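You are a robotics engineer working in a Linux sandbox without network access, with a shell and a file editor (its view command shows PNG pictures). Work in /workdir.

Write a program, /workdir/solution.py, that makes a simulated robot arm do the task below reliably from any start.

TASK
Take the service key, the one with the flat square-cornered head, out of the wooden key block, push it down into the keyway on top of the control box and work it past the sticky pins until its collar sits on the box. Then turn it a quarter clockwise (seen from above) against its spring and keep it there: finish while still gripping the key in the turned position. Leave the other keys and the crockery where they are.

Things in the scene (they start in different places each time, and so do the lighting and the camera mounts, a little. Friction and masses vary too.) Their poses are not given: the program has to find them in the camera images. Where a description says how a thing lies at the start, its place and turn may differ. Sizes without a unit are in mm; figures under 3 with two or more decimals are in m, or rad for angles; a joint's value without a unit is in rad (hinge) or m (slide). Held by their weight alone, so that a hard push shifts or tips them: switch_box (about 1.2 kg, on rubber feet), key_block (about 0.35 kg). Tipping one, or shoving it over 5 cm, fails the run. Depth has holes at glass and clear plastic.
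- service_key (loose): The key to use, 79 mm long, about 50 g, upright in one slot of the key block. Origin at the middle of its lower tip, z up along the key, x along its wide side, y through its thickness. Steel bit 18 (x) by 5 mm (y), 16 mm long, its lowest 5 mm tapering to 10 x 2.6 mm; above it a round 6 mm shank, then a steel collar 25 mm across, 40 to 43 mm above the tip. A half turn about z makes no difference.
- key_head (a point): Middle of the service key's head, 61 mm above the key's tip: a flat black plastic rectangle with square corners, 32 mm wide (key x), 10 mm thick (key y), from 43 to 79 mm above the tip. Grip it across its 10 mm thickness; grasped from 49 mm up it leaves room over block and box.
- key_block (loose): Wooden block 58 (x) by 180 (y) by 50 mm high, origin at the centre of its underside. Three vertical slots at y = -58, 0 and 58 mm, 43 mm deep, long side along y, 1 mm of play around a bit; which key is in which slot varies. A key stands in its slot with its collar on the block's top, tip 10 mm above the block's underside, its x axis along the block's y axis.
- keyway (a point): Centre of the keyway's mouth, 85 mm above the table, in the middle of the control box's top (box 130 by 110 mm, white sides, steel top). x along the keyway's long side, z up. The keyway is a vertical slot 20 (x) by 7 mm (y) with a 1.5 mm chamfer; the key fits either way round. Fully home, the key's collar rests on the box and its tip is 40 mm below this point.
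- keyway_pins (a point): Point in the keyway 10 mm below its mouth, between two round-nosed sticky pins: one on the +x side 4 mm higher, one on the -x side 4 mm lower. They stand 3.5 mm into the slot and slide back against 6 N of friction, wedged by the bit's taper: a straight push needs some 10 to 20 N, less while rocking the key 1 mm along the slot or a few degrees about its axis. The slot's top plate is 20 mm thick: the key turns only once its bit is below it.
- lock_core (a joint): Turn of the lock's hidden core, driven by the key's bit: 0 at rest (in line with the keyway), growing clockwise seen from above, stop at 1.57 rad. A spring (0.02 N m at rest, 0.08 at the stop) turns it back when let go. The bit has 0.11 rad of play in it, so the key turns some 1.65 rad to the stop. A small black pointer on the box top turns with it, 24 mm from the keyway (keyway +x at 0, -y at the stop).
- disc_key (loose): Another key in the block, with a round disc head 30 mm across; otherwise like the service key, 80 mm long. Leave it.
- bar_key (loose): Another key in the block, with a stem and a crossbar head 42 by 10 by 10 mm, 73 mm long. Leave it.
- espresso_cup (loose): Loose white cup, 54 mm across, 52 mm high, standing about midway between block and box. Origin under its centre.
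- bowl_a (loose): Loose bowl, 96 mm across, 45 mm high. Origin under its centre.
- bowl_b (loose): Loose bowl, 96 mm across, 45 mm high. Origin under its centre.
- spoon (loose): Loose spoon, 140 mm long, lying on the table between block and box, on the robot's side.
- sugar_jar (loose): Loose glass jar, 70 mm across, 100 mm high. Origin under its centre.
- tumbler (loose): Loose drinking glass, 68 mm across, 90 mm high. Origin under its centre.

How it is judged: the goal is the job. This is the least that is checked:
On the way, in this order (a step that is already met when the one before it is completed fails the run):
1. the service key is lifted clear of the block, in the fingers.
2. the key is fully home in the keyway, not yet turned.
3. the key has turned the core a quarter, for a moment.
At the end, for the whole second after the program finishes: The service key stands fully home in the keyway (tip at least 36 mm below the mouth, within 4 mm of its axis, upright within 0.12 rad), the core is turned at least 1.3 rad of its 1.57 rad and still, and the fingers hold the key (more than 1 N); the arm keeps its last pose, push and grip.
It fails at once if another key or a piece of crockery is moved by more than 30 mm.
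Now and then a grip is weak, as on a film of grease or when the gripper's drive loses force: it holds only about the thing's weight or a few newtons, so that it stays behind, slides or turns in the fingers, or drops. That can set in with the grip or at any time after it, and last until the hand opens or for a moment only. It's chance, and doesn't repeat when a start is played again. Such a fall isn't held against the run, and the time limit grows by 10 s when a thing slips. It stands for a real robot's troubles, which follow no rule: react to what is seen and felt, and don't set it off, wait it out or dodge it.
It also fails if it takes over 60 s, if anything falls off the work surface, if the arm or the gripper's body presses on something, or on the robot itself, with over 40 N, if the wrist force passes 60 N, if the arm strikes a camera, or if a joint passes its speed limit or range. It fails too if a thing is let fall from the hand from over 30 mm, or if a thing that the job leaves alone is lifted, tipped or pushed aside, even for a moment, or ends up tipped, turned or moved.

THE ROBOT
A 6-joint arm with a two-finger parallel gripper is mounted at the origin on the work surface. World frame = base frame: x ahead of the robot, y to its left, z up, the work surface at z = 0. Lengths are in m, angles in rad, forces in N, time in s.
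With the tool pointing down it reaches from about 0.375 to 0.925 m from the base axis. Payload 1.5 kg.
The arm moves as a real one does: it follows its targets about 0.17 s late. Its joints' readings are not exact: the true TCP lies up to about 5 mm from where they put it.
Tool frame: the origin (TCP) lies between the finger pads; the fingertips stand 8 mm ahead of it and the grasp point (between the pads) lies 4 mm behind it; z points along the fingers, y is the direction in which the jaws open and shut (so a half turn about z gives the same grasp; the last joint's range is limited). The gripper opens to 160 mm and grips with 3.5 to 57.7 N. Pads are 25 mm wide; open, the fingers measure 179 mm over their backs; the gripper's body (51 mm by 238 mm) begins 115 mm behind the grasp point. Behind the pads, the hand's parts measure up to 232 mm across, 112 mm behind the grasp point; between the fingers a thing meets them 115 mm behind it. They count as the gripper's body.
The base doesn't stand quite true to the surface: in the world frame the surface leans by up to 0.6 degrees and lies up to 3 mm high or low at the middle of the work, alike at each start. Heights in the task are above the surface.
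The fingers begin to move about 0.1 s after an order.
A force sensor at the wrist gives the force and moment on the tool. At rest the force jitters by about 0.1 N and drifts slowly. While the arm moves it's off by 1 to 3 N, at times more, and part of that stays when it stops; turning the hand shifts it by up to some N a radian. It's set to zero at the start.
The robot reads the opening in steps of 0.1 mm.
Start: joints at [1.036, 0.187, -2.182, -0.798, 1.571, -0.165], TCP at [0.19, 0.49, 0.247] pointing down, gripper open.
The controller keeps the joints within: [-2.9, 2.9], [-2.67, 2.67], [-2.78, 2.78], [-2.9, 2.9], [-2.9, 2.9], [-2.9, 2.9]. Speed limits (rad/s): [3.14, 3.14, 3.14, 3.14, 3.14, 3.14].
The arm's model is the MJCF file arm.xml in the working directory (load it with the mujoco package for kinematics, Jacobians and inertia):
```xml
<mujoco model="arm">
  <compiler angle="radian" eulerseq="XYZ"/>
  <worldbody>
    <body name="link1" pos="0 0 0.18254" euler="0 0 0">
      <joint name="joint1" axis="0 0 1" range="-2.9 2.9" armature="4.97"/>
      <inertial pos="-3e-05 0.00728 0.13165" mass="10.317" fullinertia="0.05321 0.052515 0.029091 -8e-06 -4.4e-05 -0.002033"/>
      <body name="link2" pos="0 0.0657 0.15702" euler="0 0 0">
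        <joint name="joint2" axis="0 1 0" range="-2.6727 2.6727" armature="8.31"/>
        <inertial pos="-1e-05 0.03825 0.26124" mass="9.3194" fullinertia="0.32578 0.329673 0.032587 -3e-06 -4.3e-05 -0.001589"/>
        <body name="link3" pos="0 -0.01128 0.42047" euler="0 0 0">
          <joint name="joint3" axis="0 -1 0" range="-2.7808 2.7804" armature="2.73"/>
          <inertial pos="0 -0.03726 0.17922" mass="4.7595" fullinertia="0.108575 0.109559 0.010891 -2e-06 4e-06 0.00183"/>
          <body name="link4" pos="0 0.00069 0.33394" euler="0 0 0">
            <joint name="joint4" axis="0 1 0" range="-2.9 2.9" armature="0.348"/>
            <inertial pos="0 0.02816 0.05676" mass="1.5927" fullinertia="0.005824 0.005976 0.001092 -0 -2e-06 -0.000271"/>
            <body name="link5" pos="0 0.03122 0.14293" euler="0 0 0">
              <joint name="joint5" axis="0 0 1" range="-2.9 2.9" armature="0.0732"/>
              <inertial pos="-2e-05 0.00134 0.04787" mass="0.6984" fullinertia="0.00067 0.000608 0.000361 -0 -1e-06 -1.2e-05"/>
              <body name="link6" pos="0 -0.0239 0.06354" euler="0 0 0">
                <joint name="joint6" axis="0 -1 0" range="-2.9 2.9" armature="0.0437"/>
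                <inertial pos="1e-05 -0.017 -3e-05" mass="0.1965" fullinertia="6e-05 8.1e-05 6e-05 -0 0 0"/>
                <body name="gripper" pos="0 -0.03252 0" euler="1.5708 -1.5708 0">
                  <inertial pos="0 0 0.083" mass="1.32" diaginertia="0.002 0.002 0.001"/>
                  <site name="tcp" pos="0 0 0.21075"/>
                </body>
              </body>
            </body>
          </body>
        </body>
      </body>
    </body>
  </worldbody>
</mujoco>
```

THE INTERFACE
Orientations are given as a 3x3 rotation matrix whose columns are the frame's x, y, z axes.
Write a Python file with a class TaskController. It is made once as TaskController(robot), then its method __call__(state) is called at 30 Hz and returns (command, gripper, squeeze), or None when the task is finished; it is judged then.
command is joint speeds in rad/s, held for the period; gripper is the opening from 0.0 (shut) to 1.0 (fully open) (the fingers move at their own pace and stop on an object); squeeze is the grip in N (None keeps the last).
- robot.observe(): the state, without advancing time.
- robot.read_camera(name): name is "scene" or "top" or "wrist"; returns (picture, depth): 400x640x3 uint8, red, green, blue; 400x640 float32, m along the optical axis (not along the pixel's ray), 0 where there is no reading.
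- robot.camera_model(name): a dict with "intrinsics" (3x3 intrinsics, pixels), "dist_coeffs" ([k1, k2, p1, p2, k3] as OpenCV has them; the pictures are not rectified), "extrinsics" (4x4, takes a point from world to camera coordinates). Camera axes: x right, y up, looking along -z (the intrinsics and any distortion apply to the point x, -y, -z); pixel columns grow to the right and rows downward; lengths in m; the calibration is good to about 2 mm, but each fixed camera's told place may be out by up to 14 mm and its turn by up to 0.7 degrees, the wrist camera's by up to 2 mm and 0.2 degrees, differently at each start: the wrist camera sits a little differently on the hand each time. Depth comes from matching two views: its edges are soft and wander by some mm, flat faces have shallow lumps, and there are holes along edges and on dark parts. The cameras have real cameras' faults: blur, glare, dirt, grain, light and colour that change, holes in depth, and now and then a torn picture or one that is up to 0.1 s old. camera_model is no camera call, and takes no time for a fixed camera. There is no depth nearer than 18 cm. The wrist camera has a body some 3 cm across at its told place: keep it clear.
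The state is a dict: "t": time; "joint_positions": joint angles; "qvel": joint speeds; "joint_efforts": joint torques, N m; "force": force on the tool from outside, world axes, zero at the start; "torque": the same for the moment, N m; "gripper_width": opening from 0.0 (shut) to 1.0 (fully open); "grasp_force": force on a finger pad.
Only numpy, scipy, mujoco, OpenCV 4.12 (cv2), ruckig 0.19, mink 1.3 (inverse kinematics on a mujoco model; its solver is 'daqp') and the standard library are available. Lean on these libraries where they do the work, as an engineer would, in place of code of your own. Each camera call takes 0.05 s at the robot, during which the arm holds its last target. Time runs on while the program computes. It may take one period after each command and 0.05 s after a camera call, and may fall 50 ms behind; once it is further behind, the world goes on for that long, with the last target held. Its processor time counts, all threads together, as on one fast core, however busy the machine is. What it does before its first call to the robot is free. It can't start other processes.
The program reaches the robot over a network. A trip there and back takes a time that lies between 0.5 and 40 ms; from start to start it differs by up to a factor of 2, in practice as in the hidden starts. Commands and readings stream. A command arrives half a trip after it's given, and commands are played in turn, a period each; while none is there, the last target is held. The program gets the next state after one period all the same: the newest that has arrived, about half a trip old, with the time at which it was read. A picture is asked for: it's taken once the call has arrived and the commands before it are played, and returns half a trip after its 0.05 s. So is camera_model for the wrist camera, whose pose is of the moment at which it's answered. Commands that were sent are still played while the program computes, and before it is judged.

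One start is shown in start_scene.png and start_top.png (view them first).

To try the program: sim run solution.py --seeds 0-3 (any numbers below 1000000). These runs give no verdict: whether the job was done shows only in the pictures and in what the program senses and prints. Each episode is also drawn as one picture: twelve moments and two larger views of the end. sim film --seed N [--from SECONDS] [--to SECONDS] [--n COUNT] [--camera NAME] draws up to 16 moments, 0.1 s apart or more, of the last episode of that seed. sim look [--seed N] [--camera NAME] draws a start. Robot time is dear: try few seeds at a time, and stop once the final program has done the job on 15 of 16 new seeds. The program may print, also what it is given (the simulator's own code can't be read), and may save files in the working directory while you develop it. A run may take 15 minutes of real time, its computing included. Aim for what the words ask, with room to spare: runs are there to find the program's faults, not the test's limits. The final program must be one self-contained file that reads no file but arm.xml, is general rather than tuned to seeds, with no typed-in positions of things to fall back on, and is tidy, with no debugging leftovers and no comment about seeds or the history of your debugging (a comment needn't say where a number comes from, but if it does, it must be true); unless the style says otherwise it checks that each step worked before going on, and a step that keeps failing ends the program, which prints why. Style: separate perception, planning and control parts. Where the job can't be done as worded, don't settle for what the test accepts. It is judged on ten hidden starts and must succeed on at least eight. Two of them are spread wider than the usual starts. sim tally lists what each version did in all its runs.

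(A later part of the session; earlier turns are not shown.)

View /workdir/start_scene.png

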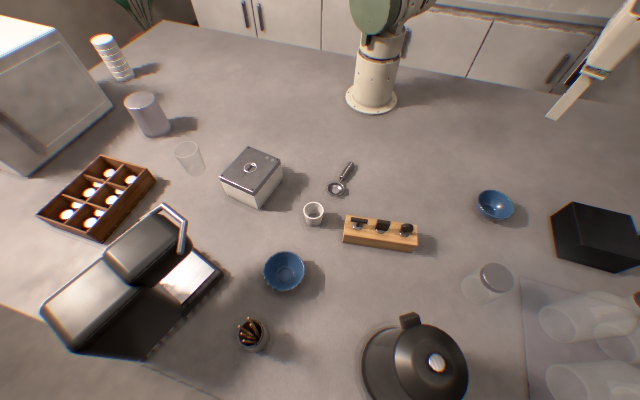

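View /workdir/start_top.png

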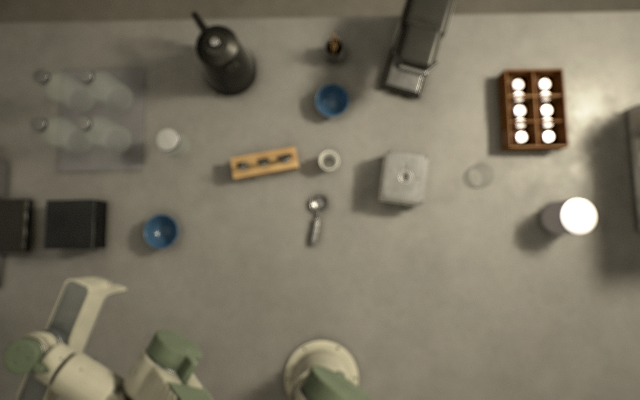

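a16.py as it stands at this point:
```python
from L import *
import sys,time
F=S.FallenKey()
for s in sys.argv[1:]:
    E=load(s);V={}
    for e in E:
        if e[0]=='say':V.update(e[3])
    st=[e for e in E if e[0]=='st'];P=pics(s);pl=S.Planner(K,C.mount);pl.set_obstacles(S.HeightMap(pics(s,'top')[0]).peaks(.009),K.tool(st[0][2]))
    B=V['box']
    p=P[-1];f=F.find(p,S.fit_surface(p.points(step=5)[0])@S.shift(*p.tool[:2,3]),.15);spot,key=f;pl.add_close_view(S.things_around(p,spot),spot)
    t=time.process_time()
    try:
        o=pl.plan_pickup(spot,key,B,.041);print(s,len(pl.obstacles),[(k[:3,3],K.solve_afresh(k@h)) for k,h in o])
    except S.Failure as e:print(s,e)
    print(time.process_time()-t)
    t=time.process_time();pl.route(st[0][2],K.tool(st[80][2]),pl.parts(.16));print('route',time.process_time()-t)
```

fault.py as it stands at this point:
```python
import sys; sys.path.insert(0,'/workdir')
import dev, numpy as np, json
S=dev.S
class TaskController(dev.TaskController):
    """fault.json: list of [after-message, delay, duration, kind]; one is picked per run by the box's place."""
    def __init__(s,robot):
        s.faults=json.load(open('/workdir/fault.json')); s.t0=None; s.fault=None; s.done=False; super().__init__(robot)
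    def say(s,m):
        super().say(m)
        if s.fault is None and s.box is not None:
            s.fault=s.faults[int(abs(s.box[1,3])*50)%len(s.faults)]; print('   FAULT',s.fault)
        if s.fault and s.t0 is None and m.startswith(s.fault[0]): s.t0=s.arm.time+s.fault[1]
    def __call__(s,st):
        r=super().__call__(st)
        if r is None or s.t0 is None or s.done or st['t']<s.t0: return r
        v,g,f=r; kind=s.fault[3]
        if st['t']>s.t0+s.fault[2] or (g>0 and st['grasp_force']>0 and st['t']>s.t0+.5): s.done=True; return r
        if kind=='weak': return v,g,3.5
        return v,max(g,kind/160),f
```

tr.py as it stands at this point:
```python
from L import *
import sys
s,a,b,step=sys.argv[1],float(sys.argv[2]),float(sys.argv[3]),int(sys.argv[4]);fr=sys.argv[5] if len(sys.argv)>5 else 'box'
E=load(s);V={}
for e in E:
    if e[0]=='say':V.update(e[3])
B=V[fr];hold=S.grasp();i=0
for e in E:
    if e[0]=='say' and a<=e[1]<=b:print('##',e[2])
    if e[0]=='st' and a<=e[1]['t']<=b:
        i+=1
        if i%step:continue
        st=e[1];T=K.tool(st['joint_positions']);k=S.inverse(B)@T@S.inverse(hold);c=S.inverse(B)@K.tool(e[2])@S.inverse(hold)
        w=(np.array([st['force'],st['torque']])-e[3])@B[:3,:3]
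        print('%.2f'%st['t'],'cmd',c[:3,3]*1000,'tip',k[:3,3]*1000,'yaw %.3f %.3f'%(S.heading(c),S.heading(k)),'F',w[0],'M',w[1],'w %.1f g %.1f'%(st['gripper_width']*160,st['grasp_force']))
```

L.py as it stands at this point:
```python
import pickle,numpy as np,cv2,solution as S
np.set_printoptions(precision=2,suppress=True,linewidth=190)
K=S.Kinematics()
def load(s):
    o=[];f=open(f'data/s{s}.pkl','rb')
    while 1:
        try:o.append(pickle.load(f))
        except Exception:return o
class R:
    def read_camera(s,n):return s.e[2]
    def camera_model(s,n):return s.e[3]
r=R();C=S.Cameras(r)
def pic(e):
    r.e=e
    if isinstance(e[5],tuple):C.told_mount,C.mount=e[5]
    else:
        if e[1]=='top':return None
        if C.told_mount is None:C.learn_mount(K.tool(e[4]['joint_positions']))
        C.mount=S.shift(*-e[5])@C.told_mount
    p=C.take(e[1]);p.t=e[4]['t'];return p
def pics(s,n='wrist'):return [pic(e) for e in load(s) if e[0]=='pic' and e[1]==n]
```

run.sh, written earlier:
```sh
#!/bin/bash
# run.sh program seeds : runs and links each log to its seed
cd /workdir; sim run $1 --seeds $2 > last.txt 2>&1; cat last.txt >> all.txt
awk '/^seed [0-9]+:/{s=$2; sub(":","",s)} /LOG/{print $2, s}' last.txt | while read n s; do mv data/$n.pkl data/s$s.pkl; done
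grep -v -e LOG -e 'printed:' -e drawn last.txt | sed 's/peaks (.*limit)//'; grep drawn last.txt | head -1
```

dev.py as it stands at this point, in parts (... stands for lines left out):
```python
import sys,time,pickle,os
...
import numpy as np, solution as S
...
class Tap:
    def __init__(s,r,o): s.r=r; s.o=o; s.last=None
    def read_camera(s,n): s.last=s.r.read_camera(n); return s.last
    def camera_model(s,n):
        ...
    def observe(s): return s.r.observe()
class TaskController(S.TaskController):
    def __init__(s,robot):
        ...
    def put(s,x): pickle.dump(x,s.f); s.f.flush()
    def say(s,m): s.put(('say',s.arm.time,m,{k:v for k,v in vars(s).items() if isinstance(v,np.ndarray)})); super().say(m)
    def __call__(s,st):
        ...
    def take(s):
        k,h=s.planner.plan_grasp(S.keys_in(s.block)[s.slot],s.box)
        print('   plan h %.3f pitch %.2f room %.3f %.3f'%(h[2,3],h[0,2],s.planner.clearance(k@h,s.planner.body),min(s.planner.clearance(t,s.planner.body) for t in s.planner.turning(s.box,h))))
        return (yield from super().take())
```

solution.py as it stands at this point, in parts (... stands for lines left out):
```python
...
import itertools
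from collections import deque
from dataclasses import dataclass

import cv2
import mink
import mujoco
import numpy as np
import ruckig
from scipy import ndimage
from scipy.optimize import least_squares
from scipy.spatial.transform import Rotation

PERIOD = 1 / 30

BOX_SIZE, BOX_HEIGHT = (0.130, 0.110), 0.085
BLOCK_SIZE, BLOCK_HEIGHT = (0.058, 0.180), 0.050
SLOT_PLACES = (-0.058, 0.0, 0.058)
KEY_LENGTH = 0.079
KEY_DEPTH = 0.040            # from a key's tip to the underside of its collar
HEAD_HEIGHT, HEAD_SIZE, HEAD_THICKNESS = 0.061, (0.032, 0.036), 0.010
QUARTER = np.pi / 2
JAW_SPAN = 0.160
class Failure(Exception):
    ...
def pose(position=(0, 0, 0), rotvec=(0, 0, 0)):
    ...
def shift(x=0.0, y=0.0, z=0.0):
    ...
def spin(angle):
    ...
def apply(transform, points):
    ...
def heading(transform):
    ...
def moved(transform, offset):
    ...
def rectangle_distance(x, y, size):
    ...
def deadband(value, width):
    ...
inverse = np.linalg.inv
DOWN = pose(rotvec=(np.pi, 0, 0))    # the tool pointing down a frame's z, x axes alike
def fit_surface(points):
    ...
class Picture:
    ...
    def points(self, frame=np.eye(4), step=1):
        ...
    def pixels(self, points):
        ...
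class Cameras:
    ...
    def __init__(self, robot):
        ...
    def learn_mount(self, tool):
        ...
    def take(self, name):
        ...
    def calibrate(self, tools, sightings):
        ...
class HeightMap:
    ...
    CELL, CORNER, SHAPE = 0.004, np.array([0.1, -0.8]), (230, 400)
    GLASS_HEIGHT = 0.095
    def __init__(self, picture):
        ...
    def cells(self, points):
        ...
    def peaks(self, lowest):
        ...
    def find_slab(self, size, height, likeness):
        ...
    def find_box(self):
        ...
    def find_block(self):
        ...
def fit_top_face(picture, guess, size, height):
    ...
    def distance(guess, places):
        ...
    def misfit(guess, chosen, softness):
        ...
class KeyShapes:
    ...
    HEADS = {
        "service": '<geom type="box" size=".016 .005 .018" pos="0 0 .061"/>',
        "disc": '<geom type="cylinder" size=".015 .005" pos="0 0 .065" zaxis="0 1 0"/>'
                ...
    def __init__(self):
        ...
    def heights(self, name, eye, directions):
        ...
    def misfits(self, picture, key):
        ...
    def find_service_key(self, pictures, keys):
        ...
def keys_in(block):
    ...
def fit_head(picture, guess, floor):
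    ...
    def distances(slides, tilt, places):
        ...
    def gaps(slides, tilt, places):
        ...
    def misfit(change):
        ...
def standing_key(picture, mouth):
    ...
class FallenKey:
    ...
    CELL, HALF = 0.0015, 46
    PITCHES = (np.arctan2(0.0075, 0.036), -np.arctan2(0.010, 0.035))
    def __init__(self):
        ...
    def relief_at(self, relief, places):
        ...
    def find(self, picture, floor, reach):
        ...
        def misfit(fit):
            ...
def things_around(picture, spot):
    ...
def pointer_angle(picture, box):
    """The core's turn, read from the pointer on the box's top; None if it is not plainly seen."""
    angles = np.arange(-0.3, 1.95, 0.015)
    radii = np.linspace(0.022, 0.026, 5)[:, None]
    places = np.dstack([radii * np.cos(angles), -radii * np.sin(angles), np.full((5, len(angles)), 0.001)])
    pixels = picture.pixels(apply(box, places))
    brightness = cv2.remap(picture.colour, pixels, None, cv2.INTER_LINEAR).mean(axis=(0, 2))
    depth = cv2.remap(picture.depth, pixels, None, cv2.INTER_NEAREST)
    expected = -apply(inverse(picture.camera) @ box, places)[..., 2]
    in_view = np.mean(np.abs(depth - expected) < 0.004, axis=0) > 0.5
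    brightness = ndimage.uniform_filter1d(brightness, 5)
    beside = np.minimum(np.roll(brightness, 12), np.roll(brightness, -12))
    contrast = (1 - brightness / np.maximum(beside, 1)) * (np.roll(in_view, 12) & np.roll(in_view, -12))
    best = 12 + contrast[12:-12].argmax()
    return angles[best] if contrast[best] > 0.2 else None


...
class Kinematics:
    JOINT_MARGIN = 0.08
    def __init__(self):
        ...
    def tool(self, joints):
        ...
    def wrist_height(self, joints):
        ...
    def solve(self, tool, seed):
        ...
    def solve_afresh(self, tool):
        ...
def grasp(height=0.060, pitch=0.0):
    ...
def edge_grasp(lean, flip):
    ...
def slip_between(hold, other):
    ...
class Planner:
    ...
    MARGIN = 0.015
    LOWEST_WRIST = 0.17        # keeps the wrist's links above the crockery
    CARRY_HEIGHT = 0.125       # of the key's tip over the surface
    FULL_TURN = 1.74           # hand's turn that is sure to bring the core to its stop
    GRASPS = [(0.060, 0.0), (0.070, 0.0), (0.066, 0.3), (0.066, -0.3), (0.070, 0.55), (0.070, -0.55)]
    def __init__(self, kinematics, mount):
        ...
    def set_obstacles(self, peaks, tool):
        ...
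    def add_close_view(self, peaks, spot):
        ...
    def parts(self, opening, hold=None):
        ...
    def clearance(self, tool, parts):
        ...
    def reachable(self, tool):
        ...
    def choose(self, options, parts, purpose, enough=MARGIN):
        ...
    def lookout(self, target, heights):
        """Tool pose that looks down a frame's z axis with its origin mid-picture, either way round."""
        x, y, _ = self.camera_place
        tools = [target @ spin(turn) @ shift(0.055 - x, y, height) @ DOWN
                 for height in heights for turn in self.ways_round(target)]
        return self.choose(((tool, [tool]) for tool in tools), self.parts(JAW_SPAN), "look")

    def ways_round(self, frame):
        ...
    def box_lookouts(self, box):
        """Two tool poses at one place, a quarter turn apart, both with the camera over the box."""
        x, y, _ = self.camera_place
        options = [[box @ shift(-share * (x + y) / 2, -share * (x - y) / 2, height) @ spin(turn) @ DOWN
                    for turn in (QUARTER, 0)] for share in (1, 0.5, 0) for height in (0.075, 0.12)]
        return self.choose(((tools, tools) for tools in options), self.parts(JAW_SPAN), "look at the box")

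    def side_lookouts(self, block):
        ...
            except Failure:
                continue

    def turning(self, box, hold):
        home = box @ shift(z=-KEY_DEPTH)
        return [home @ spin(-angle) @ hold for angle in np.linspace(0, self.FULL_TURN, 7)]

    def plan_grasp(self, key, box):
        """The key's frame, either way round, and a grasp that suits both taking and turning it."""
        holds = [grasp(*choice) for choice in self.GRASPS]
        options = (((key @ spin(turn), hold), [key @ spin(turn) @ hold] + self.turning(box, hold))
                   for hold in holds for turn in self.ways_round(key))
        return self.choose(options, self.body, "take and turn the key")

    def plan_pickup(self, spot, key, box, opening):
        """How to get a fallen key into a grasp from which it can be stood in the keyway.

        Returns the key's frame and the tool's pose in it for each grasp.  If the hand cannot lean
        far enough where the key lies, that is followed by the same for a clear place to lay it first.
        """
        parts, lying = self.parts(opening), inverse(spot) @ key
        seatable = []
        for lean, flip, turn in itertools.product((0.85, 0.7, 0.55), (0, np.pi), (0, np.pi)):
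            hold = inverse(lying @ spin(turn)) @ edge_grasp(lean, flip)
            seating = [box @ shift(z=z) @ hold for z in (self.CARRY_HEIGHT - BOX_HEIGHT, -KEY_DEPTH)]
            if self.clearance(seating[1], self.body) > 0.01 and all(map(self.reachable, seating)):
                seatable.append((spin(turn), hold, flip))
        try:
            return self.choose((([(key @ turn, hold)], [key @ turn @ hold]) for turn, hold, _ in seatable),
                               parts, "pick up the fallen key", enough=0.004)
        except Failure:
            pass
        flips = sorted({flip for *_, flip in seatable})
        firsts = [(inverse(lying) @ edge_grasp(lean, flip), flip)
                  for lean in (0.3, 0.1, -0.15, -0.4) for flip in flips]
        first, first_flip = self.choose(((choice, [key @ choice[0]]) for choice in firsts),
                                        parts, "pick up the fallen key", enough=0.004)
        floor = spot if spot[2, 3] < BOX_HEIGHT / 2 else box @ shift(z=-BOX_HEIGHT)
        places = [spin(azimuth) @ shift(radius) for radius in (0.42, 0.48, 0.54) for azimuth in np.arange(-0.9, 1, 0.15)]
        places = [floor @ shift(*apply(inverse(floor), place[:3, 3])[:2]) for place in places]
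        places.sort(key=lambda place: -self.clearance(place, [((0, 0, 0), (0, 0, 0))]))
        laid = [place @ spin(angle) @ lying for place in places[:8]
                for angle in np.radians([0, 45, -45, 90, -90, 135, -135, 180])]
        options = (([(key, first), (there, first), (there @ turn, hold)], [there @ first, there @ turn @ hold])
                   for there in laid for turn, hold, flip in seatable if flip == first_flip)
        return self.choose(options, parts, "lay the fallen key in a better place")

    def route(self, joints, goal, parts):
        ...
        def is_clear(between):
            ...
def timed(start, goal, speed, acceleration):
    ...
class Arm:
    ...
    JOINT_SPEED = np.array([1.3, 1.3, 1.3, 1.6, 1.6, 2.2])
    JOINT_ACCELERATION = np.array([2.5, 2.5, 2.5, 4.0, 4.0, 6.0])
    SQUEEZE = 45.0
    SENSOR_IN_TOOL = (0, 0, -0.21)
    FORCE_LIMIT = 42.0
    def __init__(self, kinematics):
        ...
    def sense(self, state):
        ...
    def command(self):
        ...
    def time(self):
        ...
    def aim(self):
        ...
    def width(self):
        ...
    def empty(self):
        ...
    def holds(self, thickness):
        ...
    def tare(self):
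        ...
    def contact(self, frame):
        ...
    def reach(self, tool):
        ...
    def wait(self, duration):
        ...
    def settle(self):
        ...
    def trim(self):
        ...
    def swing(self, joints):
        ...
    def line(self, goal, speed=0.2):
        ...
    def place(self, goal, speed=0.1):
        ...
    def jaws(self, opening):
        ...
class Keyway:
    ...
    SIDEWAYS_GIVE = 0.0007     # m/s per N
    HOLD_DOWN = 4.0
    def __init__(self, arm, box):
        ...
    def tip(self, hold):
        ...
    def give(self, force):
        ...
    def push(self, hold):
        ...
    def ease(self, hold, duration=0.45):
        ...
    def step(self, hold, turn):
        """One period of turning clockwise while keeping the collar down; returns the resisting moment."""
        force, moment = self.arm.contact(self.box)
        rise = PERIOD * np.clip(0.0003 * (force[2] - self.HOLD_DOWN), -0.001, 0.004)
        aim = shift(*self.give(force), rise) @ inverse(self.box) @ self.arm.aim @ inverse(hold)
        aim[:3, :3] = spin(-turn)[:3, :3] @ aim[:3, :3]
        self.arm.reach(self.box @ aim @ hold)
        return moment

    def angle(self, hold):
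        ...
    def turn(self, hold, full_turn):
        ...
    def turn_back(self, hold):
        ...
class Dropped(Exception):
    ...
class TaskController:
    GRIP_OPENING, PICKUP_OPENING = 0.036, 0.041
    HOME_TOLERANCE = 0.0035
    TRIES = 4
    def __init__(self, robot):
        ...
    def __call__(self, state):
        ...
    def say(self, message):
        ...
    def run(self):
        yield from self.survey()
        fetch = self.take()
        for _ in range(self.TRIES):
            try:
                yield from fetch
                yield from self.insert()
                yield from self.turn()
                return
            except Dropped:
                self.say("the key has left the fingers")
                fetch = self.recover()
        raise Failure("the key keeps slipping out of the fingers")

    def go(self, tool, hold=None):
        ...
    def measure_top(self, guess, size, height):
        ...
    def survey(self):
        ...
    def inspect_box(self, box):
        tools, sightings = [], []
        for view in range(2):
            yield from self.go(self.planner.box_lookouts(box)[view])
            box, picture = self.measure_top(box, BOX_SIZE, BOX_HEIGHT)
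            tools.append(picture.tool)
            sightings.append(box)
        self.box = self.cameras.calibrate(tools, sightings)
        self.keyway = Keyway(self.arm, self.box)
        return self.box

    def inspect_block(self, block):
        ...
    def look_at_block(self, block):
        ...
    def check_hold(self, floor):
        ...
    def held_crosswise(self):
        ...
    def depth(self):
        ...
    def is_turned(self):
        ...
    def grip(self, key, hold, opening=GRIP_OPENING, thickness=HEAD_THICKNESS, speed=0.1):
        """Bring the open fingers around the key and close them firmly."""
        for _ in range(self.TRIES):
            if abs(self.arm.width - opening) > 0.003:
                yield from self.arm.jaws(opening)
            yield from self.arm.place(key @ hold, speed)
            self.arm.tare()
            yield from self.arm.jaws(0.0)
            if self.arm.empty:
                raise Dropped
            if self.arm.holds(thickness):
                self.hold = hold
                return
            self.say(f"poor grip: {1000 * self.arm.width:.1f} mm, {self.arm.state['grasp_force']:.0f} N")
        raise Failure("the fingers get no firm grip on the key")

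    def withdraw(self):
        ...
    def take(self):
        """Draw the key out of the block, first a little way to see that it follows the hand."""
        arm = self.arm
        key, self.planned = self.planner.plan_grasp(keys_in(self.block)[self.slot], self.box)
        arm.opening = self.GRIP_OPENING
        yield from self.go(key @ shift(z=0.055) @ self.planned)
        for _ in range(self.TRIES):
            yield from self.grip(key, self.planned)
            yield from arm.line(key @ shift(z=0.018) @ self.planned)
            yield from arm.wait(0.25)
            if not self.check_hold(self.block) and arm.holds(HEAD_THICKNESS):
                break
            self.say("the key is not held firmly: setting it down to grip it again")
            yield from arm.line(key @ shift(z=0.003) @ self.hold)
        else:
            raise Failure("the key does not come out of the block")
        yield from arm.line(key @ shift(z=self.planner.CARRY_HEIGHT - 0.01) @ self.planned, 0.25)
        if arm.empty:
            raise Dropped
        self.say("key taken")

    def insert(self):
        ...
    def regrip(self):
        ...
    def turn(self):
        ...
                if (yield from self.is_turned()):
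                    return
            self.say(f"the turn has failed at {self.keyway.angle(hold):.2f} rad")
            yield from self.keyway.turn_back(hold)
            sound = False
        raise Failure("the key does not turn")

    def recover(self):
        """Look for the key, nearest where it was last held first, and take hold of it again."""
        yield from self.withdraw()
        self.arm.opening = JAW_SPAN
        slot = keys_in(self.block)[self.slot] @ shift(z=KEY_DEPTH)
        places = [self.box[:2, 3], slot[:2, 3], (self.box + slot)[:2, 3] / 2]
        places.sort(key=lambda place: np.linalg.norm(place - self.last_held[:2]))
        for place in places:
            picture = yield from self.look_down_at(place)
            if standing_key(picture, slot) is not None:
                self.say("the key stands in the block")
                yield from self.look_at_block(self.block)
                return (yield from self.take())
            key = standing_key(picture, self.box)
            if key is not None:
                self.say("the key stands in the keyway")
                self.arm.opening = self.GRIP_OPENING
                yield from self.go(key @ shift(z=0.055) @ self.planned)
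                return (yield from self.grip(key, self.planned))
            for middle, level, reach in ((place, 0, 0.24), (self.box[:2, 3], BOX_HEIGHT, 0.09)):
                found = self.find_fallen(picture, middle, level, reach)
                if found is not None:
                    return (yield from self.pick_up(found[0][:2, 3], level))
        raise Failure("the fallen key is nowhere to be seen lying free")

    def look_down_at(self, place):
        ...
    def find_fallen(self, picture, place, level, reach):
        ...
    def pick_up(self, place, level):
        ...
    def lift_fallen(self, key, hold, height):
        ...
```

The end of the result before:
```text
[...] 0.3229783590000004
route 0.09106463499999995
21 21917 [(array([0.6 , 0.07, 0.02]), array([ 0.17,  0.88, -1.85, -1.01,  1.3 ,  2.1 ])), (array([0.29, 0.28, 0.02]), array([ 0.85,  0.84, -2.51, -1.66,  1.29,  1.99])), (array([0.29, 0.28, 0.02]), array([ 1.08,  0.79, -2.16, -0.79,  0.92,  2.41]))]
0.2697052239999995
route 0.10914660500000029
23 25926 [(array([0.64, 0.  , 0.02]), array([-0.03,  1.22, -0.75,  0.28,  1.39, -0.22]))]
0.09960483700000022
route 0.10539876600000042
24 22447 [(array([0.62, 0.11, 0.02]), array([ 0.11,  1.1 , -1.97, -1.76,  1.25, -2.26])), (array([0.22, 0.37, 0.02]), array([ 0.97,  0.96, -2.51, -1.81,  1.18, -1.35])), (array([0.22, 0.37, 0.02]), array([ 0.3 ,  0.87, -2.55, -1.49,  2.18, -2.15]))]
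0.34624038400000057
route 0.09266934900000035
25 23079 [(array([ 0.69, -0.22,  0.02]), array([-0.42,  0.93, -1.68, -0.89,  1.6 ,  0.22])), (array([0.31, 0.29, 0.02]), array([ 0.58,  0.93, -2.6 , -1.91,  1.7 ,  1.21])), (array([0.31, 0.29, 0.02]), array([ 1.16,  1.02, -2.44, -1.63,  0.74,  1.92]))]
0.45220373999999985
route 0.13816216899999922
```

```bash
cd /workdir; python - <<'E'
s=open('solution.py').read()
i=s.index("        places = [spin(azimuth)");j=s.index("        laid = [place")
s=s[:i]+'''        places = [floor @ shift(*apply(inverse(floor) @ spin(azimuth), (radius, 0, 0))[:2])
                  for radius in (0.43, 0.49, 0.55) for azimuth in np.linspace(-0.6, 0.6, 9)]
        places.sort(key=lambda place: 0.1 * np.linalg.norm(place[:2, 3] - spot[:2, 3])
                    - self.clearance(place, [((0, 0, 0), (0, 0, 0))]))
'''+s[j:]
open('solution.py','w').write(s)
E
python a16.py 20 21 24 25 | cut -c1-220;  echo '[["key taken",0.6,0.25,13]]' > fault.json; ./run.sh fault.py 20-21;  echo '[["key taken",0.3,0.25,13]]' > fault.json; ./run.sh fault.py 25
```

```text
20 21701 [(array([ 0.57, -0.16,  0.02]), array([-0.61,  0.84, -1.96, -1.07,  1.82, -2.16])), (array([ 0.4 , -0.25,  0.02]), array([-0.49,  0.82, -2.32, -1.48,  1.28,  1.92])), (array([ 0.4 , -0.25,  0.02]), array([-0.27,
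0.5742020619999999
route 0.12012151299999996
21 21917 [(array([0.6 , 0.07, 0.02]), array([ 0.17,  0.88, -1.85, -1.01,  1.3 ,  2.1 ])), (array([0.42, 0.27, 0.02]), array([ 0.13,  0.84, -2.4 , -1.57,  1.85, -1.9 ])), (array([0.42, 0.27, 0.02]), array([-0.1 ,  0.81, -
2.3413267070000003
route 0.09115073799999962
24 22447 [(array([0.62, 0.11, 0.02]), array([ 0.11,  1.1 , -1.97, -1.76,  1.25, -2.26])), (array([ 0.41, -0.35,  0.02]), array([-0.98,  0.91, -2.25, -1.53,  1.97,  1.39])), (array([ 0.41, -0.35,  0.02]), array([-0.52,  0
0.9004449789999995
route 0.09160667499999953
25 23079 [(array([ 0.69, -0.22,  0.02]), array([-0.42,  0.93, -1.68, -0.89,  1.6 ,  0.22])), (array([0.44, 0.15, 0.02]), array([ 0.16,  0.84, -2.52, -1.68,  1.67,  0.8 ])), (array([0.44, 0.15, 0.02]), array([ 0.54,  1.35
1.1927457449999999
route 0.09555282100000007
seed 20: ran (20.66 s, 1.59 s of it while the program computed)
  : {'wrist_N': 2.76, 'joint_speed': 0.69}
      4.6 s  control box at [ 0.561 -0.319], heading 0.01
       FAULT ['key taken', 0.6, 0.25, 13]
      8.4 s  service key in slot 1, fitting 4.0 times as well as elsewhere
      8.4 s  key block at [0.417 0.123], heading 0.29
       plan h 0.056 pitch 0.00 room 0.097 0.074
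     13.6 s  key taken
     15.1 s  the key has left the fingers
     17.6 s  the key lies at [ 0.639 -0.245]
     18.9 s  giving up: the hand has no room to pick up the fallen key
seed 21: ran (46.23 s, 2.2 s of it while the program computed)
  : {'wrist_N': 12.31, 'joint_speed': 0.7}
      3.7 s  control box at [0.543 0.296], heading -0.29
       FAULT ['key taken', 0.6, 0.25, 13]
      8.0 s  service key in slot 3, fitting 3.4 times as well as elsewhere
      8.0 s  key block at [ 0.62  -0.253], heading -0.23
       plan h 0.056 pitch 0.00 room 0.027 0.100
     12.9 s  key taken
     15.0 s  the key has left the fingers
     17.6 s  the key lies at [0.605 0.143]
     24.8 s  key picked up
     34.3 s  key home, 43.6 mm deep by the hand's reckoning
     34.3 s  gripping the key afresh
     41.2 s  key home, 40.9 mm deep by the hand's reckoning
     44.9 s  key turned 1.74 rad, 40.9 mm deep, gripped with 45 N; pointer at 1.58 rad
2 run
seed 20 drawn, picture: /workdir/pics/film_41_20.png
seed 25: ran (22.28 s, 2.41 s of it while the program computed)
  : {'wrist_N': 2.24, 'joint_speed': 0.69}
      4.3 s  control box at [0.607 0.052], heading -0.09
       FAULT ['key taken', 0.3, 0.25, 13]
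      7.9 s  service key in slot 2, fitting 3.2 times as well as elsewhere
      7.9 s  key block at [ 0.488 -0.273], heading 0.17
       plan h 0.056 pitch 0.00 room 0.100 0.100
     12.8 s  key taken
     14.3 s  the key has left the fingers
     20.6 s  giving up: the fallen key is nowhere to be seen lying free
1 run
seed 25 drawn, picture: /workdir/pics/film_42_25.png
```

```bash
cd /workdir; cat > fault2.py <<'E'
import sys; sys.path.insert(0,'/workdir')
import fault
S=fault.S; orig=S.Planner.choose; n=[0]
def choose(self,options,parts,purpose,**k):
    if purpose.startswith('pick up'):
        n[0]+=1
        if n[0]==1: raise S.Failure('forced')
    return orig(self,options,parts,purpose,**k)
S.Planner.choose=choose
class TaskController(fault.TaskController): pass
E
echo '[["key taken",0.6,0.25,13]]' > fault.json; ./run.sh fault2.py 21
echo '[["key taken",0.3,30,"weak"]]' > fault.json; ./run.sh fault.py 9-10
echo '[["key taken",0.1,0.03,10.6]]' > fault.json; ./run.sh fault.py 11
echo '[["key home",0.8,30,"weak"]]' > fault.json; ./run.sh fault.py 12
echo '[["key taken",4.6,0.4,14]]' > fault.json; ./run.sh fault.py 13
```

```text
seed 21: ran (55.13 s, 2.1 s of it while the program computed)
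  : {'wrist_N': 11.57, 'joint_speed': 0.7}
      3.7 s  control box at [0.543 0.296], heading -0.29
       FAULT ['key taken', 0.6, 0.25, 13]
      8.0 s  service key in slot 3, fitting 3.4 times as well as elsewhere
      8.0 s  key block at [ 0.62  -0.253], heading -0.23
       plan h 0.056 pitch 0.00 room 0.026 0.100
     12.9 s  key taken
     14.9 s  the key has left the fingers
     17.5 s  the key lies at [0.601 0.135]
     24.7 s  laying the key in a clear place
     33.0 s  key picked up
     42.9 s  key home, 43.7 mm deep by the hand's reckoning
     42.9 s  gripping the key afresh
     50.1 s  key home, 43.8 mm deep by the hand's reckoning
     53.8 s  key turned 1.74 rad, 43.8 mm deep, gripped with 45 N; pointer at 1.61 rad
1 run
seed 21 drawn, picture: /workdir/pics/film_43_21.png
seed 9: ran (34.85 s, 1.15 s of it while the program computed)
  : {'wrist_N': 12.17, 'joint_speed': 0.68}
      4.4 s  control box at [ 0.652 -0.223], heading 0.20
       FAULT ['key taken', 0.3, 30, 'weak']
      8.5 s  service key in slot 2, fitting 5.5 times as well as elsewhere
      8.5 s  key block at [0.518 0.237], heading 0.25
       plan h 0.067 pitch 0.52 room 0.078 0.016
     14.1 s  key taken
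     24.3 s  the key has slid 11 mm and turned 0.01 rad in the fingers
     24.3 s  key home, 40.9 mm deep by the hand's reckoning
     24.3 s  gripping the key afresh
     29.7 s  key home, 40.8 mm deep by the hand's reckoning
     33.5 s  key turned 1.74 rad, 41.0 mm deep, gripped with 45 N; pointer not in sight
seed 10: ran (33.08 s, 0.77 s of it while the program computed)
  : {'wrist_N': 10.06, 'joint_speed': 0.7}
      3.8 s  control box at [0.679 0.157], heading -0.24
       FAULT ['key taken', 0.3, 30, 'weak']
      8.0 s  service key in slot 2, fitting 3.1 times as well as elsewhere
      8.0 s  key block at [ 0.672 -0.136], heading 0.20
       plan h 0.056 pitch 0.00 room 0.053 0.018
     14.5 s  key taken
     23.0 s  key home, 44.0 mm deep by the hand's reckoning
     23.0 s  gripping the key afresh
     28.1 s  key home, 40.5 mm deep by the hand's reckoning
     31.8 s  key turned 1.74 rad, 40.5 mm deep, gripped with 45 N; pointer at 1.61 rad
2 run
seed 9 drawn, picture: /workdir/pics/film_45_9.png
seed 11: ran (32.21 s, 1.19 s of it while the program computed)
  : {'wrist_N': 11.44, 'joint_speed': 0.7}
      4.1 s  control box at [0.592 0.209], heading -0.33
       FAULT ['key taken', 0.1, 0.03, 10.6]
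      8.6 s  service key in slot 3, fitting 3.3 times as well as elsewhere
      8.6 s  key block at [ 0.558 -0.263], heading -0.23
       plan h 0.056 pitch 0.00 room 0.088 0.077
     13.8 s  key taken
     15.7 s  the key has slid 5 mm and turned 0.04 rad in the fingers
     22.1 s  key home, 40.0 mm deep by the hand's reckoning
     22.1 s  gripping the key afresh
     27.2 s  key home, 40.9 mm deep by the hand's reckoning
     30.9 s  key turned 1.74 rad, 40.8 mm deep, gripped with 45 N; pointer at 1.61 rad
1 run
seed 11 drawn, picture: /workdir/pics/film_46_11.png
seed 12: ran (33.44 s, 0.82 s of it while the program computed)
  : {'wrist_N': 15.33, 'joint_speed': 0.69}
      4.4 s  control box at [ 0.531 -0.132], heading -0.23
       FAULT ['key home', 0.8, 30, 'weak']
      8.0 s  service key in slot 2, fitting 4.8 times as well as elsewhere
      8.0 s  key block at [0.456 0.326], heading -0.23
       plan h 0.056 pitch 0.00 room 0.072 0.100
     13.0 s  key taken
     21.2 s  key home, 41.2 mm deep by the hand's reckoning
     22.0 s  the turn has failed at 0.60 rad
     23.5 s  gripping the key afresh
     28.4 s  key home, 40.8 mm deep by the hand's reckoning
     32.1 s  key turned 1.74 rad, 40.8 mm deep, gripped with 45 N; pointer at 1.62 rad
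1 run
seed 12 drawn, picture: /workdir/pics/film_47_12.png
seed 13: ran (34.55 s, 0.83 s of it while the program computed)
  : {'wrist_N': 20.21, 'joint_speed': 0.69}
      4.6 s  control box at [ 0.54  -0.236], heading -0.17
       FAULT ['key taken', 4.6, 0.4, 14]
      8.4 s  service key in slot 1, fitting 4.0 times as well as elsewhere
      8.4 s  key block at [0.566 0.156], heading -0.30
       plan h 0.056 pitch 0.00 room 0.097 0.100
     11.9 s  the key has slid 17 mm and turned 0.00 rad in the fingers
     11.9 s  the key is not held firmly: setting it down to grip it again
     15.8 s  key taken
     24.5 s  key home, 46.6 mm deep by the hand's reckoning
     24.5 s  gripping the key afresh
     28.6 s  the key has slid 4 mm and turned 0.00 rad in the fingers
     29.5 s  key home, 40.7 mm deep by the hand's reckoning
     33.2 s  key turned 1.74 rad, 40.7 mm deep, gripped with 45 N; pointer at 1.58 rad
1 run
seed 13 drawn, picture: /workdir/pics/film_48_13.png
```

```bash
cd /workdir; python tr.py 21 46.5 50.2 5 | cut -c1-170; python tr.py 13 26.5 29.6 5 | cut -c1-170; cat > a17.py <<'E'
from L import *
for s,t0 in(('21',43),('13',24),('10',23),('11',22)):
    V={}
    for e in load(s):
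        if e[0]=='say':V.update(e[3])
    B=V['box']
    for p in pics(s):
        if p.t>t0:
            k=S.standing_key(p,B);h=S.fit_head(p,p.tool@S.inverse(V['planned']),B)
            try:b=(S.inverse(B)@S.fit_top_face(p,B,S.BOX_SIZE,.085));b=(b[:3,3]*1000,round(S.heading(b),3))
            except S.Failure:b=None
            print(s,round(p.t,1),None if k is None else (S.inverse(B)@k)[2,3]*1000,None if h is None else (S.inverse(B)@h)[:3,3]*1000,b)
E
python a17.py
```

View /workdir/pics/film_43_21.png

```text
46.66 cmd [-0. -0. 15.] tip [ 0.51  0.46 15.5 ] yaw 0.000 0.001 F [0.34 0.21 0.73] M [-1.21  0.01  0.02] w 36.0 g 0.0
46.89 cmd [ 0.03  0.03 13.37] tip [ 0.16  0.22 15.19] yaw 0.000 0.000 F [-0.08 -0.1  -0.13] M [ 0.   -0.01 -0.01] w 36.0 g 0.0
47.06 cmd [0.01 0.02 0.46] tip [ 0.98  0.84 14.78] yaw 0.000 0.000 F [ 0.45 -0.07  1.13] M [-0.   -0.01  0.01] w 36.0 g 0.0
47.23 cmd [  0.     0.01 -16.2 ] tip [0.51 0.42 3.12] yaw 0.000 -0.000 F [ 0.9  -0.    0.55] M [0.01 0.   0.01] w 36.0 g 0.0
47.39 cmd [ -0.01  -0.   -32.47] tip [ -0.27  -0.28 -14.27] yaw 0.000 -0.000 F [ 0.12 -0.16 -0.11] M [ 0.    0.01 -0.  ] w 36.0 g 0.0
47.56 cmd [ -0.    -0.   -39.86] tip [ -0.28  -0.31 -30.27] yaw 0.000 -0.000 F [ 0.2  -0.17 -0.28] M [0. 0. 0.] w 36.0 g 0.0
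47.73 cmd [ -0.  -0. -40.] tip [ -0.7   -0.61 -39.37] yaw -0.000 -0.000 F [-0.31 -0.08 -0.34] M [-0.02  0.    0.  ] w 36.0 g 0.0
47.89 cmd [ -0.01  -0.01 -40.02] tip [  0.48   0.3  -39.13] yaw 0.000 -0.000 F [ 0.24 -0.12  0.32] M [ 0.01  0.01 -0.01] w 36.0 g 0.0
48.06 cmd [ -0.42  -0.25 -40.87] tip [  0.42   0.27 -39.32] yaw 0.000 -0.000 F [-0.16 -0.07  0.21] M [ 0.02  0.01 -0.  ] w 36.0 g 0.0
48.23 cmd [ -0.42  -0.25 -40.87] tip [ -0.28  -0.28 -40.59] yaw 0.000 -0.000 F [0.18 0.03 0.1 ] M [ 0.01  0.01 -0.01] w 36.0 g 0.0
48.39 cmd [ -0.42  -0.25 -40.87] tip [ -0.33  -0.28 -40.79] yaw 0.000 -0.000 F [0.03 0.03 0.22] M [ 0. -0. -0.] w 36.0 g 0.0
48.56 cmd [ -0.42  -0.25 -40.87] tip [ -0.32  -0.32 -40.84] yaw 0.000 -0.000 F [-0.09  0.    0.01] M [ 0.01 -0.   -0.01] w 18.8 g 0.0
48.73 cmd [ -0.42  -0.25 -41.1 ] tip [ -0.29  -0.31 -40.83] yaw 0.000 -0.000 F [ 0.05 -0.13  0.3 ] M [-0.02  0.01  0.  ] w 9.8 g 45.0
48.96 cmd [ -0.42  -0.25 -42.22] tip [ -0.22  -0.24 -40.95] yaw 0.000 -0.000 F [-0.11 -0.3   0.69] M [-0.04  0.03 -0.  ] w 9.9 g 5.6
49.12 cmd [ -0.42  -0.25 -43.33] tip [ -0.3   -0.25 -42.  ] yaw 0.000 -0.000 F [-0.2   0.05  0.64] M [ 0.03  0.01 -0.  ] w 9.9 g 5.6
49.29 cmd [ -0.42  -0.25 -44.43] tip [ -0.41  -0.26 -43.18] yaw 0.000 -0.000 F [0.13 0.13 0.65] M [ 0.04 -0.01 -0.01] w 9.9 g 5.6
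49.46 cmd [ -0.42  -0.25 -45.44] tip [  0.08   0.08 -43.76] yaw 0.000 -0.000 F [-0.45 -0.51  3.78] M [-0.09  0.15 -0.01] w 9.8 g 45.0
49.62 cmd [ -0.57  -0.44 -45.7 ] tip [  1.05   0.23 -43.79] yaw -0.000 -0.000 F [-2.33 -2.85  9.78] M [-0.74  0.57 -0.  ] w 9.8 g 45.0
49.79 cmd [ -0.81  -0.8  -45.36] tip [  1.32   0.25 -43.81] yaw -0.000 -0.000 F [-2.12 -3.02 10.31] M [-0.79  0.52 -0.03] w 9.8 g 45.0
49.96 cmd [ -0.89  -1.03 -45.08] tip [  1.31   0.24 -43.81] yaw -0.000 -0.000 F [-0.46 -1.64  9.28] M [-0.49  0.18 -0.02] w 9.8 g 45.0
## key home, 43.8 mm deep by the hand's reckoning
50.20 cmd [ -0.86  -1.11 -44.89] tip [  1.24   0.12 -43.78] yaw -0.020 0.000 F [ 1.15 -0.17  6.38] M [-0.1  -0.33 -0.03] w 9.8 g 45.0
26.70 cmd [-0.04 -0.01 14.24] tip [-0.39 -0.14 14.52] yaw -0.000 -0.001 F [-0.02 -0.38 -0.05] M [ 0.01  0.01 -0.  ] w 36.0 g 0.0
26.87 cmd [-0.04 -0.01  3.66] tip [ 0.   -0.24 14.49] yaw -0.000 -0.000 F [-0.25  0.02  0.24] M [0.   0.02 0.02] w 36.0 g 0.0
27.03 cmd [ -0.03  -0.   -12.96] tip [ 1.41 -0.75  6.66] yaw -0.000 -0.000 F [-0.53  0.11  1.1 ] M [-0.   -0.03 -0.  ] w 36.0 g 0.0
27.20 cmd [ -0.02   0.   -29.54] tip [ -0.36  -0.15 -10.92] yaw -0.000 -0.001 F [-0.45  0.07  0.41] M [ 0.01 -0.01  0.01] w 36.0 g 0.0
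27.37 cmd [ -0.     0.   -39.47] tip [ -0.28  -0.22 -27.25] yaw -0.000 -0.001 F [-0.3  -0.24  0.2 ] M [-0.01 -0.   -0.01] w 36.0 g 0.0
27.53 cmd [ -0.   0. -40.] tip [ -1.05   0.08 -38.63] yaw -0.000 -0.001 F [-0.07 -0.47 -0.84] M [0.01 0.02 0.02] w 36.0 g 0.0
27.70 cmd [ -0.   0. -40.] tip [  0.36  -0.46 -39.22] yaw -0.000 -0.001 F [ 0.08 -0.32  0.03] M [-0.   -0.01  0.  ] w 36.0 g 0.0
27.87 cmd [ -0.39   0.45 -40.83] tip [  0.42  -0.48 -39.23] yaw 0.000 -0.001 F [-0.23 -0.41  0.08] M [ 0.01  0.   -0.  ] w 36.0 g 0.0
28.03 cmd [ -0.4    0.47 -40.86] tip [ -0.35  -0.16 -40.39] yaw 0.000 -0.001 F [ 0.05  0.02 -0.08] M [ 0.01 -0.   -0.01] w 36.0 g 0.0
28.20 cmd [ -0.4    0.47 -40.86] tip [ -0.52  -0.06 -40.79] yaw 0.000 -0.001 F [-0.08 -0.32  0.24] M [-0.   -0.02  0.  ] w 36.0 g 0.0
28.37 cmd [ -0.4    0.47 -40.86] tip [ -0.5   -0.06 -40.82] yaw 0.000 -0.001 F [ 0.05 -0.02  0.22] M [ 0.01 -0.01 -0.01] w 30.4 g 0.0
28.53 cmd [ -0.4    0.47 -40.86] tip [ -0.5   -0.12 -40.82] yaw 0.000 -0.001 F [-0.23 -0.07  0.5 ] M [0.01 0.02 0.  ] w 9.8 g 45.0
## the key has slid 4 mm and turned 0.00 rad in the fingers
28.77 cmd [ -0.4    0.47 -41.75] tip [ -0.46  -0.1  -40.81] yaw 0.000 -0.001 F [-0.39 -0.19  0.88] M [ 0.03  0.03 -0.  ] w 9.8 g 45.0
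28.93 cmd [ -0.41   0.47 -42.68] tip [  0.29  -0.19 -40.86] yaw 0.000 -0.001 F [-0.56 -0.08  4.85] M [0.1  0.25 0.02] w 9.8 g 45.0
29.10 cmd [ -0.54   0.51 -42.93] tip [  1.3   -0.3  -40.91] yaw 0.000 -0.000 F [-1.79  0.61  9.23] M [0.33 0.54 0.  ] w 9.8 g 45.0
29.27 cmd [ -0.76   0.62 -42.62] tip [  1.63  -0.33 -40.92] yaw 0.000 -0.000 F [-1.88  0.95  9.84] M [0.35 0.52 0.01] w 9.8 g 45.0
29.43 cmd [ -0.86   0.69 -42.34] tip [  1.61  -0.28 -40.93] yaw 0.000 -0.000 F [-0.95  0.67  9.38] M [ 0.26  0.23 -0.01] w 9.8 g 45.0
## key home, 40.7 mm deep by the hand's reckoning
21 46.7 -40.00000000000001 [  0.83   0.33 -40.37] (array([-0.55,  0.08, -0.16]), np.float64(0.001))
21 48.7 -40.00000000000001 [  1.54  -0.3  -40.72] (array([-0.44,  0.21, -0.35]), np.float64(-0.002))
21 50.1 None [  4.26   0.17 -41.24] (array([-0.5 ,  0.14, -0.38]), np.float64(-0.002))
21 53.5 None [ -1.01  -0.94 -43.64] (array([-0.45, -1.01, -0.37]), np.float64(0.001))
21 53.5 None [ -1.45  -3.5  -43.2 ] (array([-0.38, -1.09, -0.39]), np.float64(-0.002))
13 24.5 None [  2.55  -0.28 -46.42] (array([ 0.63,  0.74, -0.63]), np.float64(-0.006))
13 26.6 -40.00000000000001 [  4.35  -0.11 -40.38] (array([ 0.63,  0.37, -0.15]), np.float64(-0.001))
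13 28.6 -40.00000000000001 [  3.33  -0.1  -40.67] (array([ 0.41,  0.66, -0.54]), np.float64(-0.002))
13 29.5 -40.00000000000001 [  5.35  -0.3  -41.09] (array([ 0.44,  0.68, -0.58]), np.float64(-0.002))
13 33.0 -40.00000000000001 [ -0.24  -0.45 -40.84] (array([ 0.22, -0.14, -0.54]), np.float64(-0.006))
13 33.0 -40.00000000000001 [ -0.13   0.29 -40.83] (array([ 0.09, -0.2 , -0.54]), np.float64(-0.005))
10 25.0 -39.639146209163115 [  2.33  -0.01 -39.79] (array([0.66, 0.21, 0.13]), np.float64(-0.006))
10 27.0 -40.0 [  0.51  -0.08 -40.44] (array([ 0.73, -0.07, -0.26]), np.float64(-0.004))
10 28.1 -40.0 [  1.86   0.34 -40.55] (array([ 0.74, -0.26, -0.29]), np.float64(-0.005))
10 31.5 -40.0 [ -0.49  -0.72 -40.3 ] (array([-0.36, -1.21, -0.27]), np.float64(-0.007))
10 31.5 -40.0 [ -0.26   0.6  -40.44] (array([-0.42, -1.2 , -0.27]), np.float64(-0.005))
11 22.1 -39.44468515782708 [  4.41   0.53 -40.18] (array([ 0.09,  0.09, -0.37]), np.float64(-0.005))
11 24.2 -39.957424893286245 [  3.19  -0.12 -40.21] (array([0.24, 0.01, 0.06]), np.float64(0.0))
11 26.2 -40.0 [  3.12  -0.23 -40.57] (array([ 0.32,  0.14, -0.4 ]), np.float64(-0.006))
11 27.2 -40.0 [  5.67   0.48 -40.47] (array([ 0.53,  0.07, -0.42]), np.float64(-0.006))
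11 30.7 -40.0 [ -0.97  -1.74 -40.98] (array([-0.8 , -2.33, -0.41]), np.float64(-0.009))
11 30.7 -40.0 [ -0.88  -1.26 -40.71] (array([-0.65, -2.31, -0.42]), np.float64(-0.01))
```

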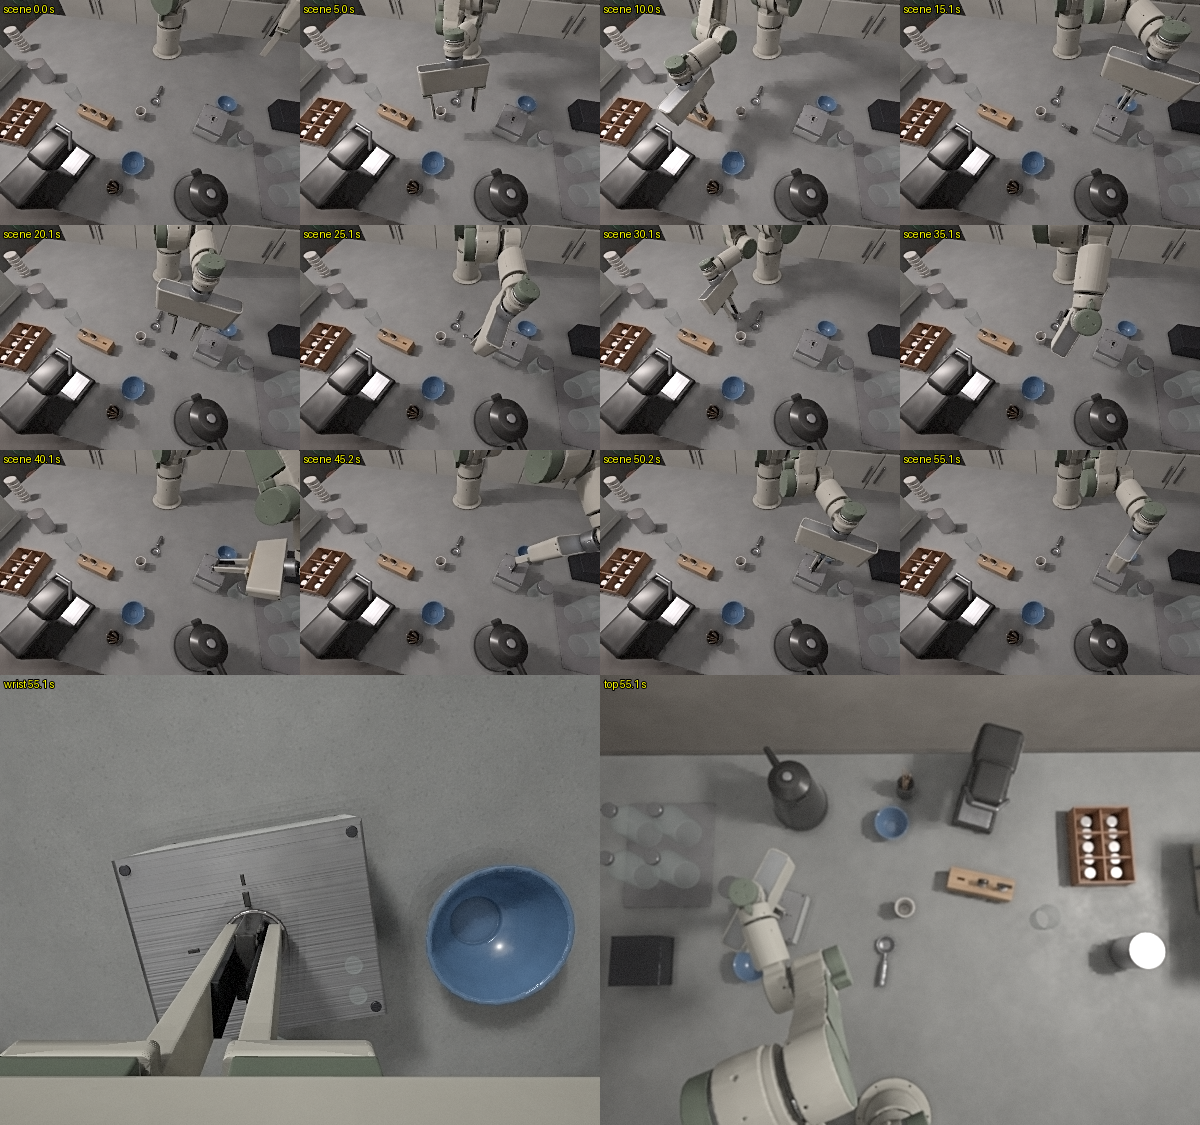

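```bash
cd /workdir; python - <<'E'
s=open('solution.py').read()
def rep(a,b):
    global s
    assert s.count(a)==1,a
    s=s.replace(a,b)
def between(a,b,new):
    global s
    i=s.index(a);j=s.index(b,i) if b else len(s)
    s=s[:i]+new+s[j:]
between("        x, y, _ = self.camera_place\n        options = [[box","        return self.choose(((tools",'''        options = []
        for share, height, first in itertools.product((1, 0.5, 0), (0.075, 0.12), (QUARTER, -QUARTER)):
            hands = [spin(first) @ DOWN, DOWN]
            x, y, _ = -share * np.mean([apply(hand, self.camera_place) for hand in hands], axis=0)
            options.append([box @ shift(x, y, height) @ hand for hand in hands])
''')
between("    def plan_grasp(","    def plan_pickup(",'''    def plan_grasp(self, key, box):
        """The frames of key and keyway, each either way round, and a grasp that suits taking and turning."""
        options = (((taken, keyway, hold), [taken @ hold] + self.turning(keyway, hold))
                   for hold in (grasp(*choice) for choice in self.GRASPS) for keyway in (box, box @ spin(np.pi))
                   for taken in (key @ spin(turn) for turn in self.ways_round(key)))
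        return self.choose(options, self.body, "take and turn the key")

''')
rep('''        key, self.planned = self.planner.plan_grasp(keys_in(self.block)[self.slot], self.box)
''','''        key, self.box, self.planned = self.planner.plan_grasp(keys_in(self.block)[self.slot], self.box)
        self.keyway = Keyway(arm, self.box)
''')
rep("        self.keyway = Keyway(self.arm, self.box)\n","")
rep('''        aim[:3, :3] = spin(-turn)''','''        if self.angle(hold) < 0.4:     # the round shank is free along the slot, so bring it to the middle
            aim[0, 3] -= PERIOD * np.clip(1.5 * self.tip(hold)[0], -0.005, 0.005)
        aim[:3, :3] = spin(-turn)''')
rep('''    best = 12 + contrast[12:-12].argmax()
    return angles[best] if contrast[best] > 0.2 else None
''','''    marks = signal.find_peaks(contrast[12:-12], height=0.2)[0]
    return angles[12 + marks[-1]] if len(marks) else None
''')
rep("from scipy import ndimage","from scipy import ndimage, signal")
between("        for _ in range(self.TRIES):\n            if not sound:","    def recover(",'''        for attempt in range(3):
            if attempt > 0:
                yield from self.keyway.turn_back(self.hold)
            if attempt > 0 or not sound:
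                yield from self.regrip()
                yield from self.insert()
            if (yield from self.keyway.turn(self.hold, self.planner.FULL_TURN)):
                yield from self.keyway.ease(self.hold, 0.3)
                yield from self.arm.settle()
                if (yield from self.is_turned()):
                    return
            self.say(f"the turn has failed at {self.keyway.angle(self.hold):.2f} rad")
        raise Failure("the key cannot be seen to stay turned")

''')
open('solution.py','w').write(s)
d=open('dev.py').read()
d=d.replace("k,h=s.planner","k,b,h=s.planner").replace("turning(s.box,h)","turning(b,h)").replace("room %.3f %.3f'%(","room %.3f %.3f flip %d'%(").replace("turning(b,h))))","turning(b,h)),b[0,0]<0))")
open('dev.py','w').write(d)
E
cat > a18.py <<'E'
from L import *
import collections
E=load('13');st=[e for e in E if e[0]=='st'];P=pics('13');pl=S.Planner(K,C.mount);pl.set_obstacles(S.HeightMap(pics('13','top')[0]).peaks(.009),K.tool(st[0][2]))
o=pl.obstacles;pl.obstacles=o[(o[:,0]>.76)|(abs(o[:,1])>.47)]
rng=np.random.default_rng(0);n=collections.Counter()
for i in range(120):
    sg=rng.choice([-1,1])
    box=S.shift(rng.uniform(.36,.72),sg*rng.uniform(.03,.38),.085)@S.spin(rng.uniform(-.8,.8));blk=S.shift(rng.uniform(.37,.72),-sg*rng.uniform(.03,.38),.05)@S.spin(rng.uniform(-.7,.7))
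    try:
        q=st[0][2];step='box';T=pl.box_lookouts(box);step='side';T=T+[next(pl.side_lookouts(blk))];step='over';T+=[pl.lookout(blk@S.spin(S.QUARTER),(.11,.15))]
        step='grasp';k,b,h=pl.plan_grasp(S.keys_in(blk)[i%3],box);T+=[k@S.shift(z=.055)@h,k@S.shift(z=.115)@h,b@S.shift(z=.04)@h]
        for j,t in enumerate(T):step='route%d'%j;r=pl.route(q,t,pl.parts(.16 if j<4 else .036,h if j==6 else None));q=r[-1];n['legs%d'%len(r)]+=1
        for t in pl.turning(b,h):step='turn';q=K.solve(t,q)
        n['ok']+=1;n['flip']+=b[0,0]<0
    except (S.Failure,StopIteration) as e:print(step,e,box[:2,3],round(S.heading(box),2),blk[:2,3],round(S.heading(blk),2))
print(n)
for s in '4 5 7 8 9 10 11 12 13 14 15 21'.split():
    V={}
    for e in load(s):
        if e[0]=='say':V.update(e[3])
    P=pics(s);print(s,[S.pointer_angle(p,V['box']) for p in (P[3],P[-3],P[-2],P[-1])])
E
python a18.py
```

```text
grasp the hand has no room to take and turn the key [ 0.36 -0.16] -0.67 [0.6  0.13] 0.28
Counter({'legs1': 830, 'ok': 119, 'flip': np.int64(2), 'legs3': 2, 'legs4': 1})
4 [np.float64(-0.014999999999999736), np.float64(-0.014999999999999736), np.float64(1.6200000000000017), np.float64(1.6200000000000017)]
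5 [np.float64(0.015000000000000291), np.float64(-0.04499999999999976), np.float64(1.6350000000000018), np.float64(1.6350000000000018)]
7 [np.float64(-0.014999999999999736), np.float64(-0.02999999999999975), np.float64(1.6200000000000017), np.float64(1.6200000000000017)]
8 [np.float64(-0.02999999999999975), np.float64(-0.04499999999999976), np.float64(1.6500000000000017), np.float64(1.6500000000000017)]
9 [np.float64(0.04500000000000032), None, None, None]
10 [np.float64(-0.059999999999999776), np.float64(2.7755575615628914e-16), np.float64(1.6050000000000015), np.float64(1.6050000000000015)]
11 [np.float64(0.04500000000000032), np.float64(-0.02999999999999975), np.float64(1.6200000000000017), np.float64(1.6050000000000015)]
12 [np.float64(-0.02999999999999975), np.float64(-0.02999999999999975), np.float64(1.6200000000000017), np.float64(1.6200000000000017)]
13 [np.float64(0.06000000000000033), np.float64(-0.02999999999999975), np.float64(1.5750000000000017), np.float64(1.5750000000000017)]
14 [np.float64(0.015000000000000291), np.float64(-0.014999999999999736), np.float64(1.6050000000000015), np.float64(1.6050000000000015)]
15 [np.float64(-0.07499999999999979), np.float64(2.7755575615628914e-16), np.float64(1.5750000000000017), np.float64(1.5750000000000017)]
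21 [np.float64(0.015000000000000291), np.float64(-0.014999999999999736), np.float64(1.6050000000000015), np.float64(1.6050000000000015)]
```

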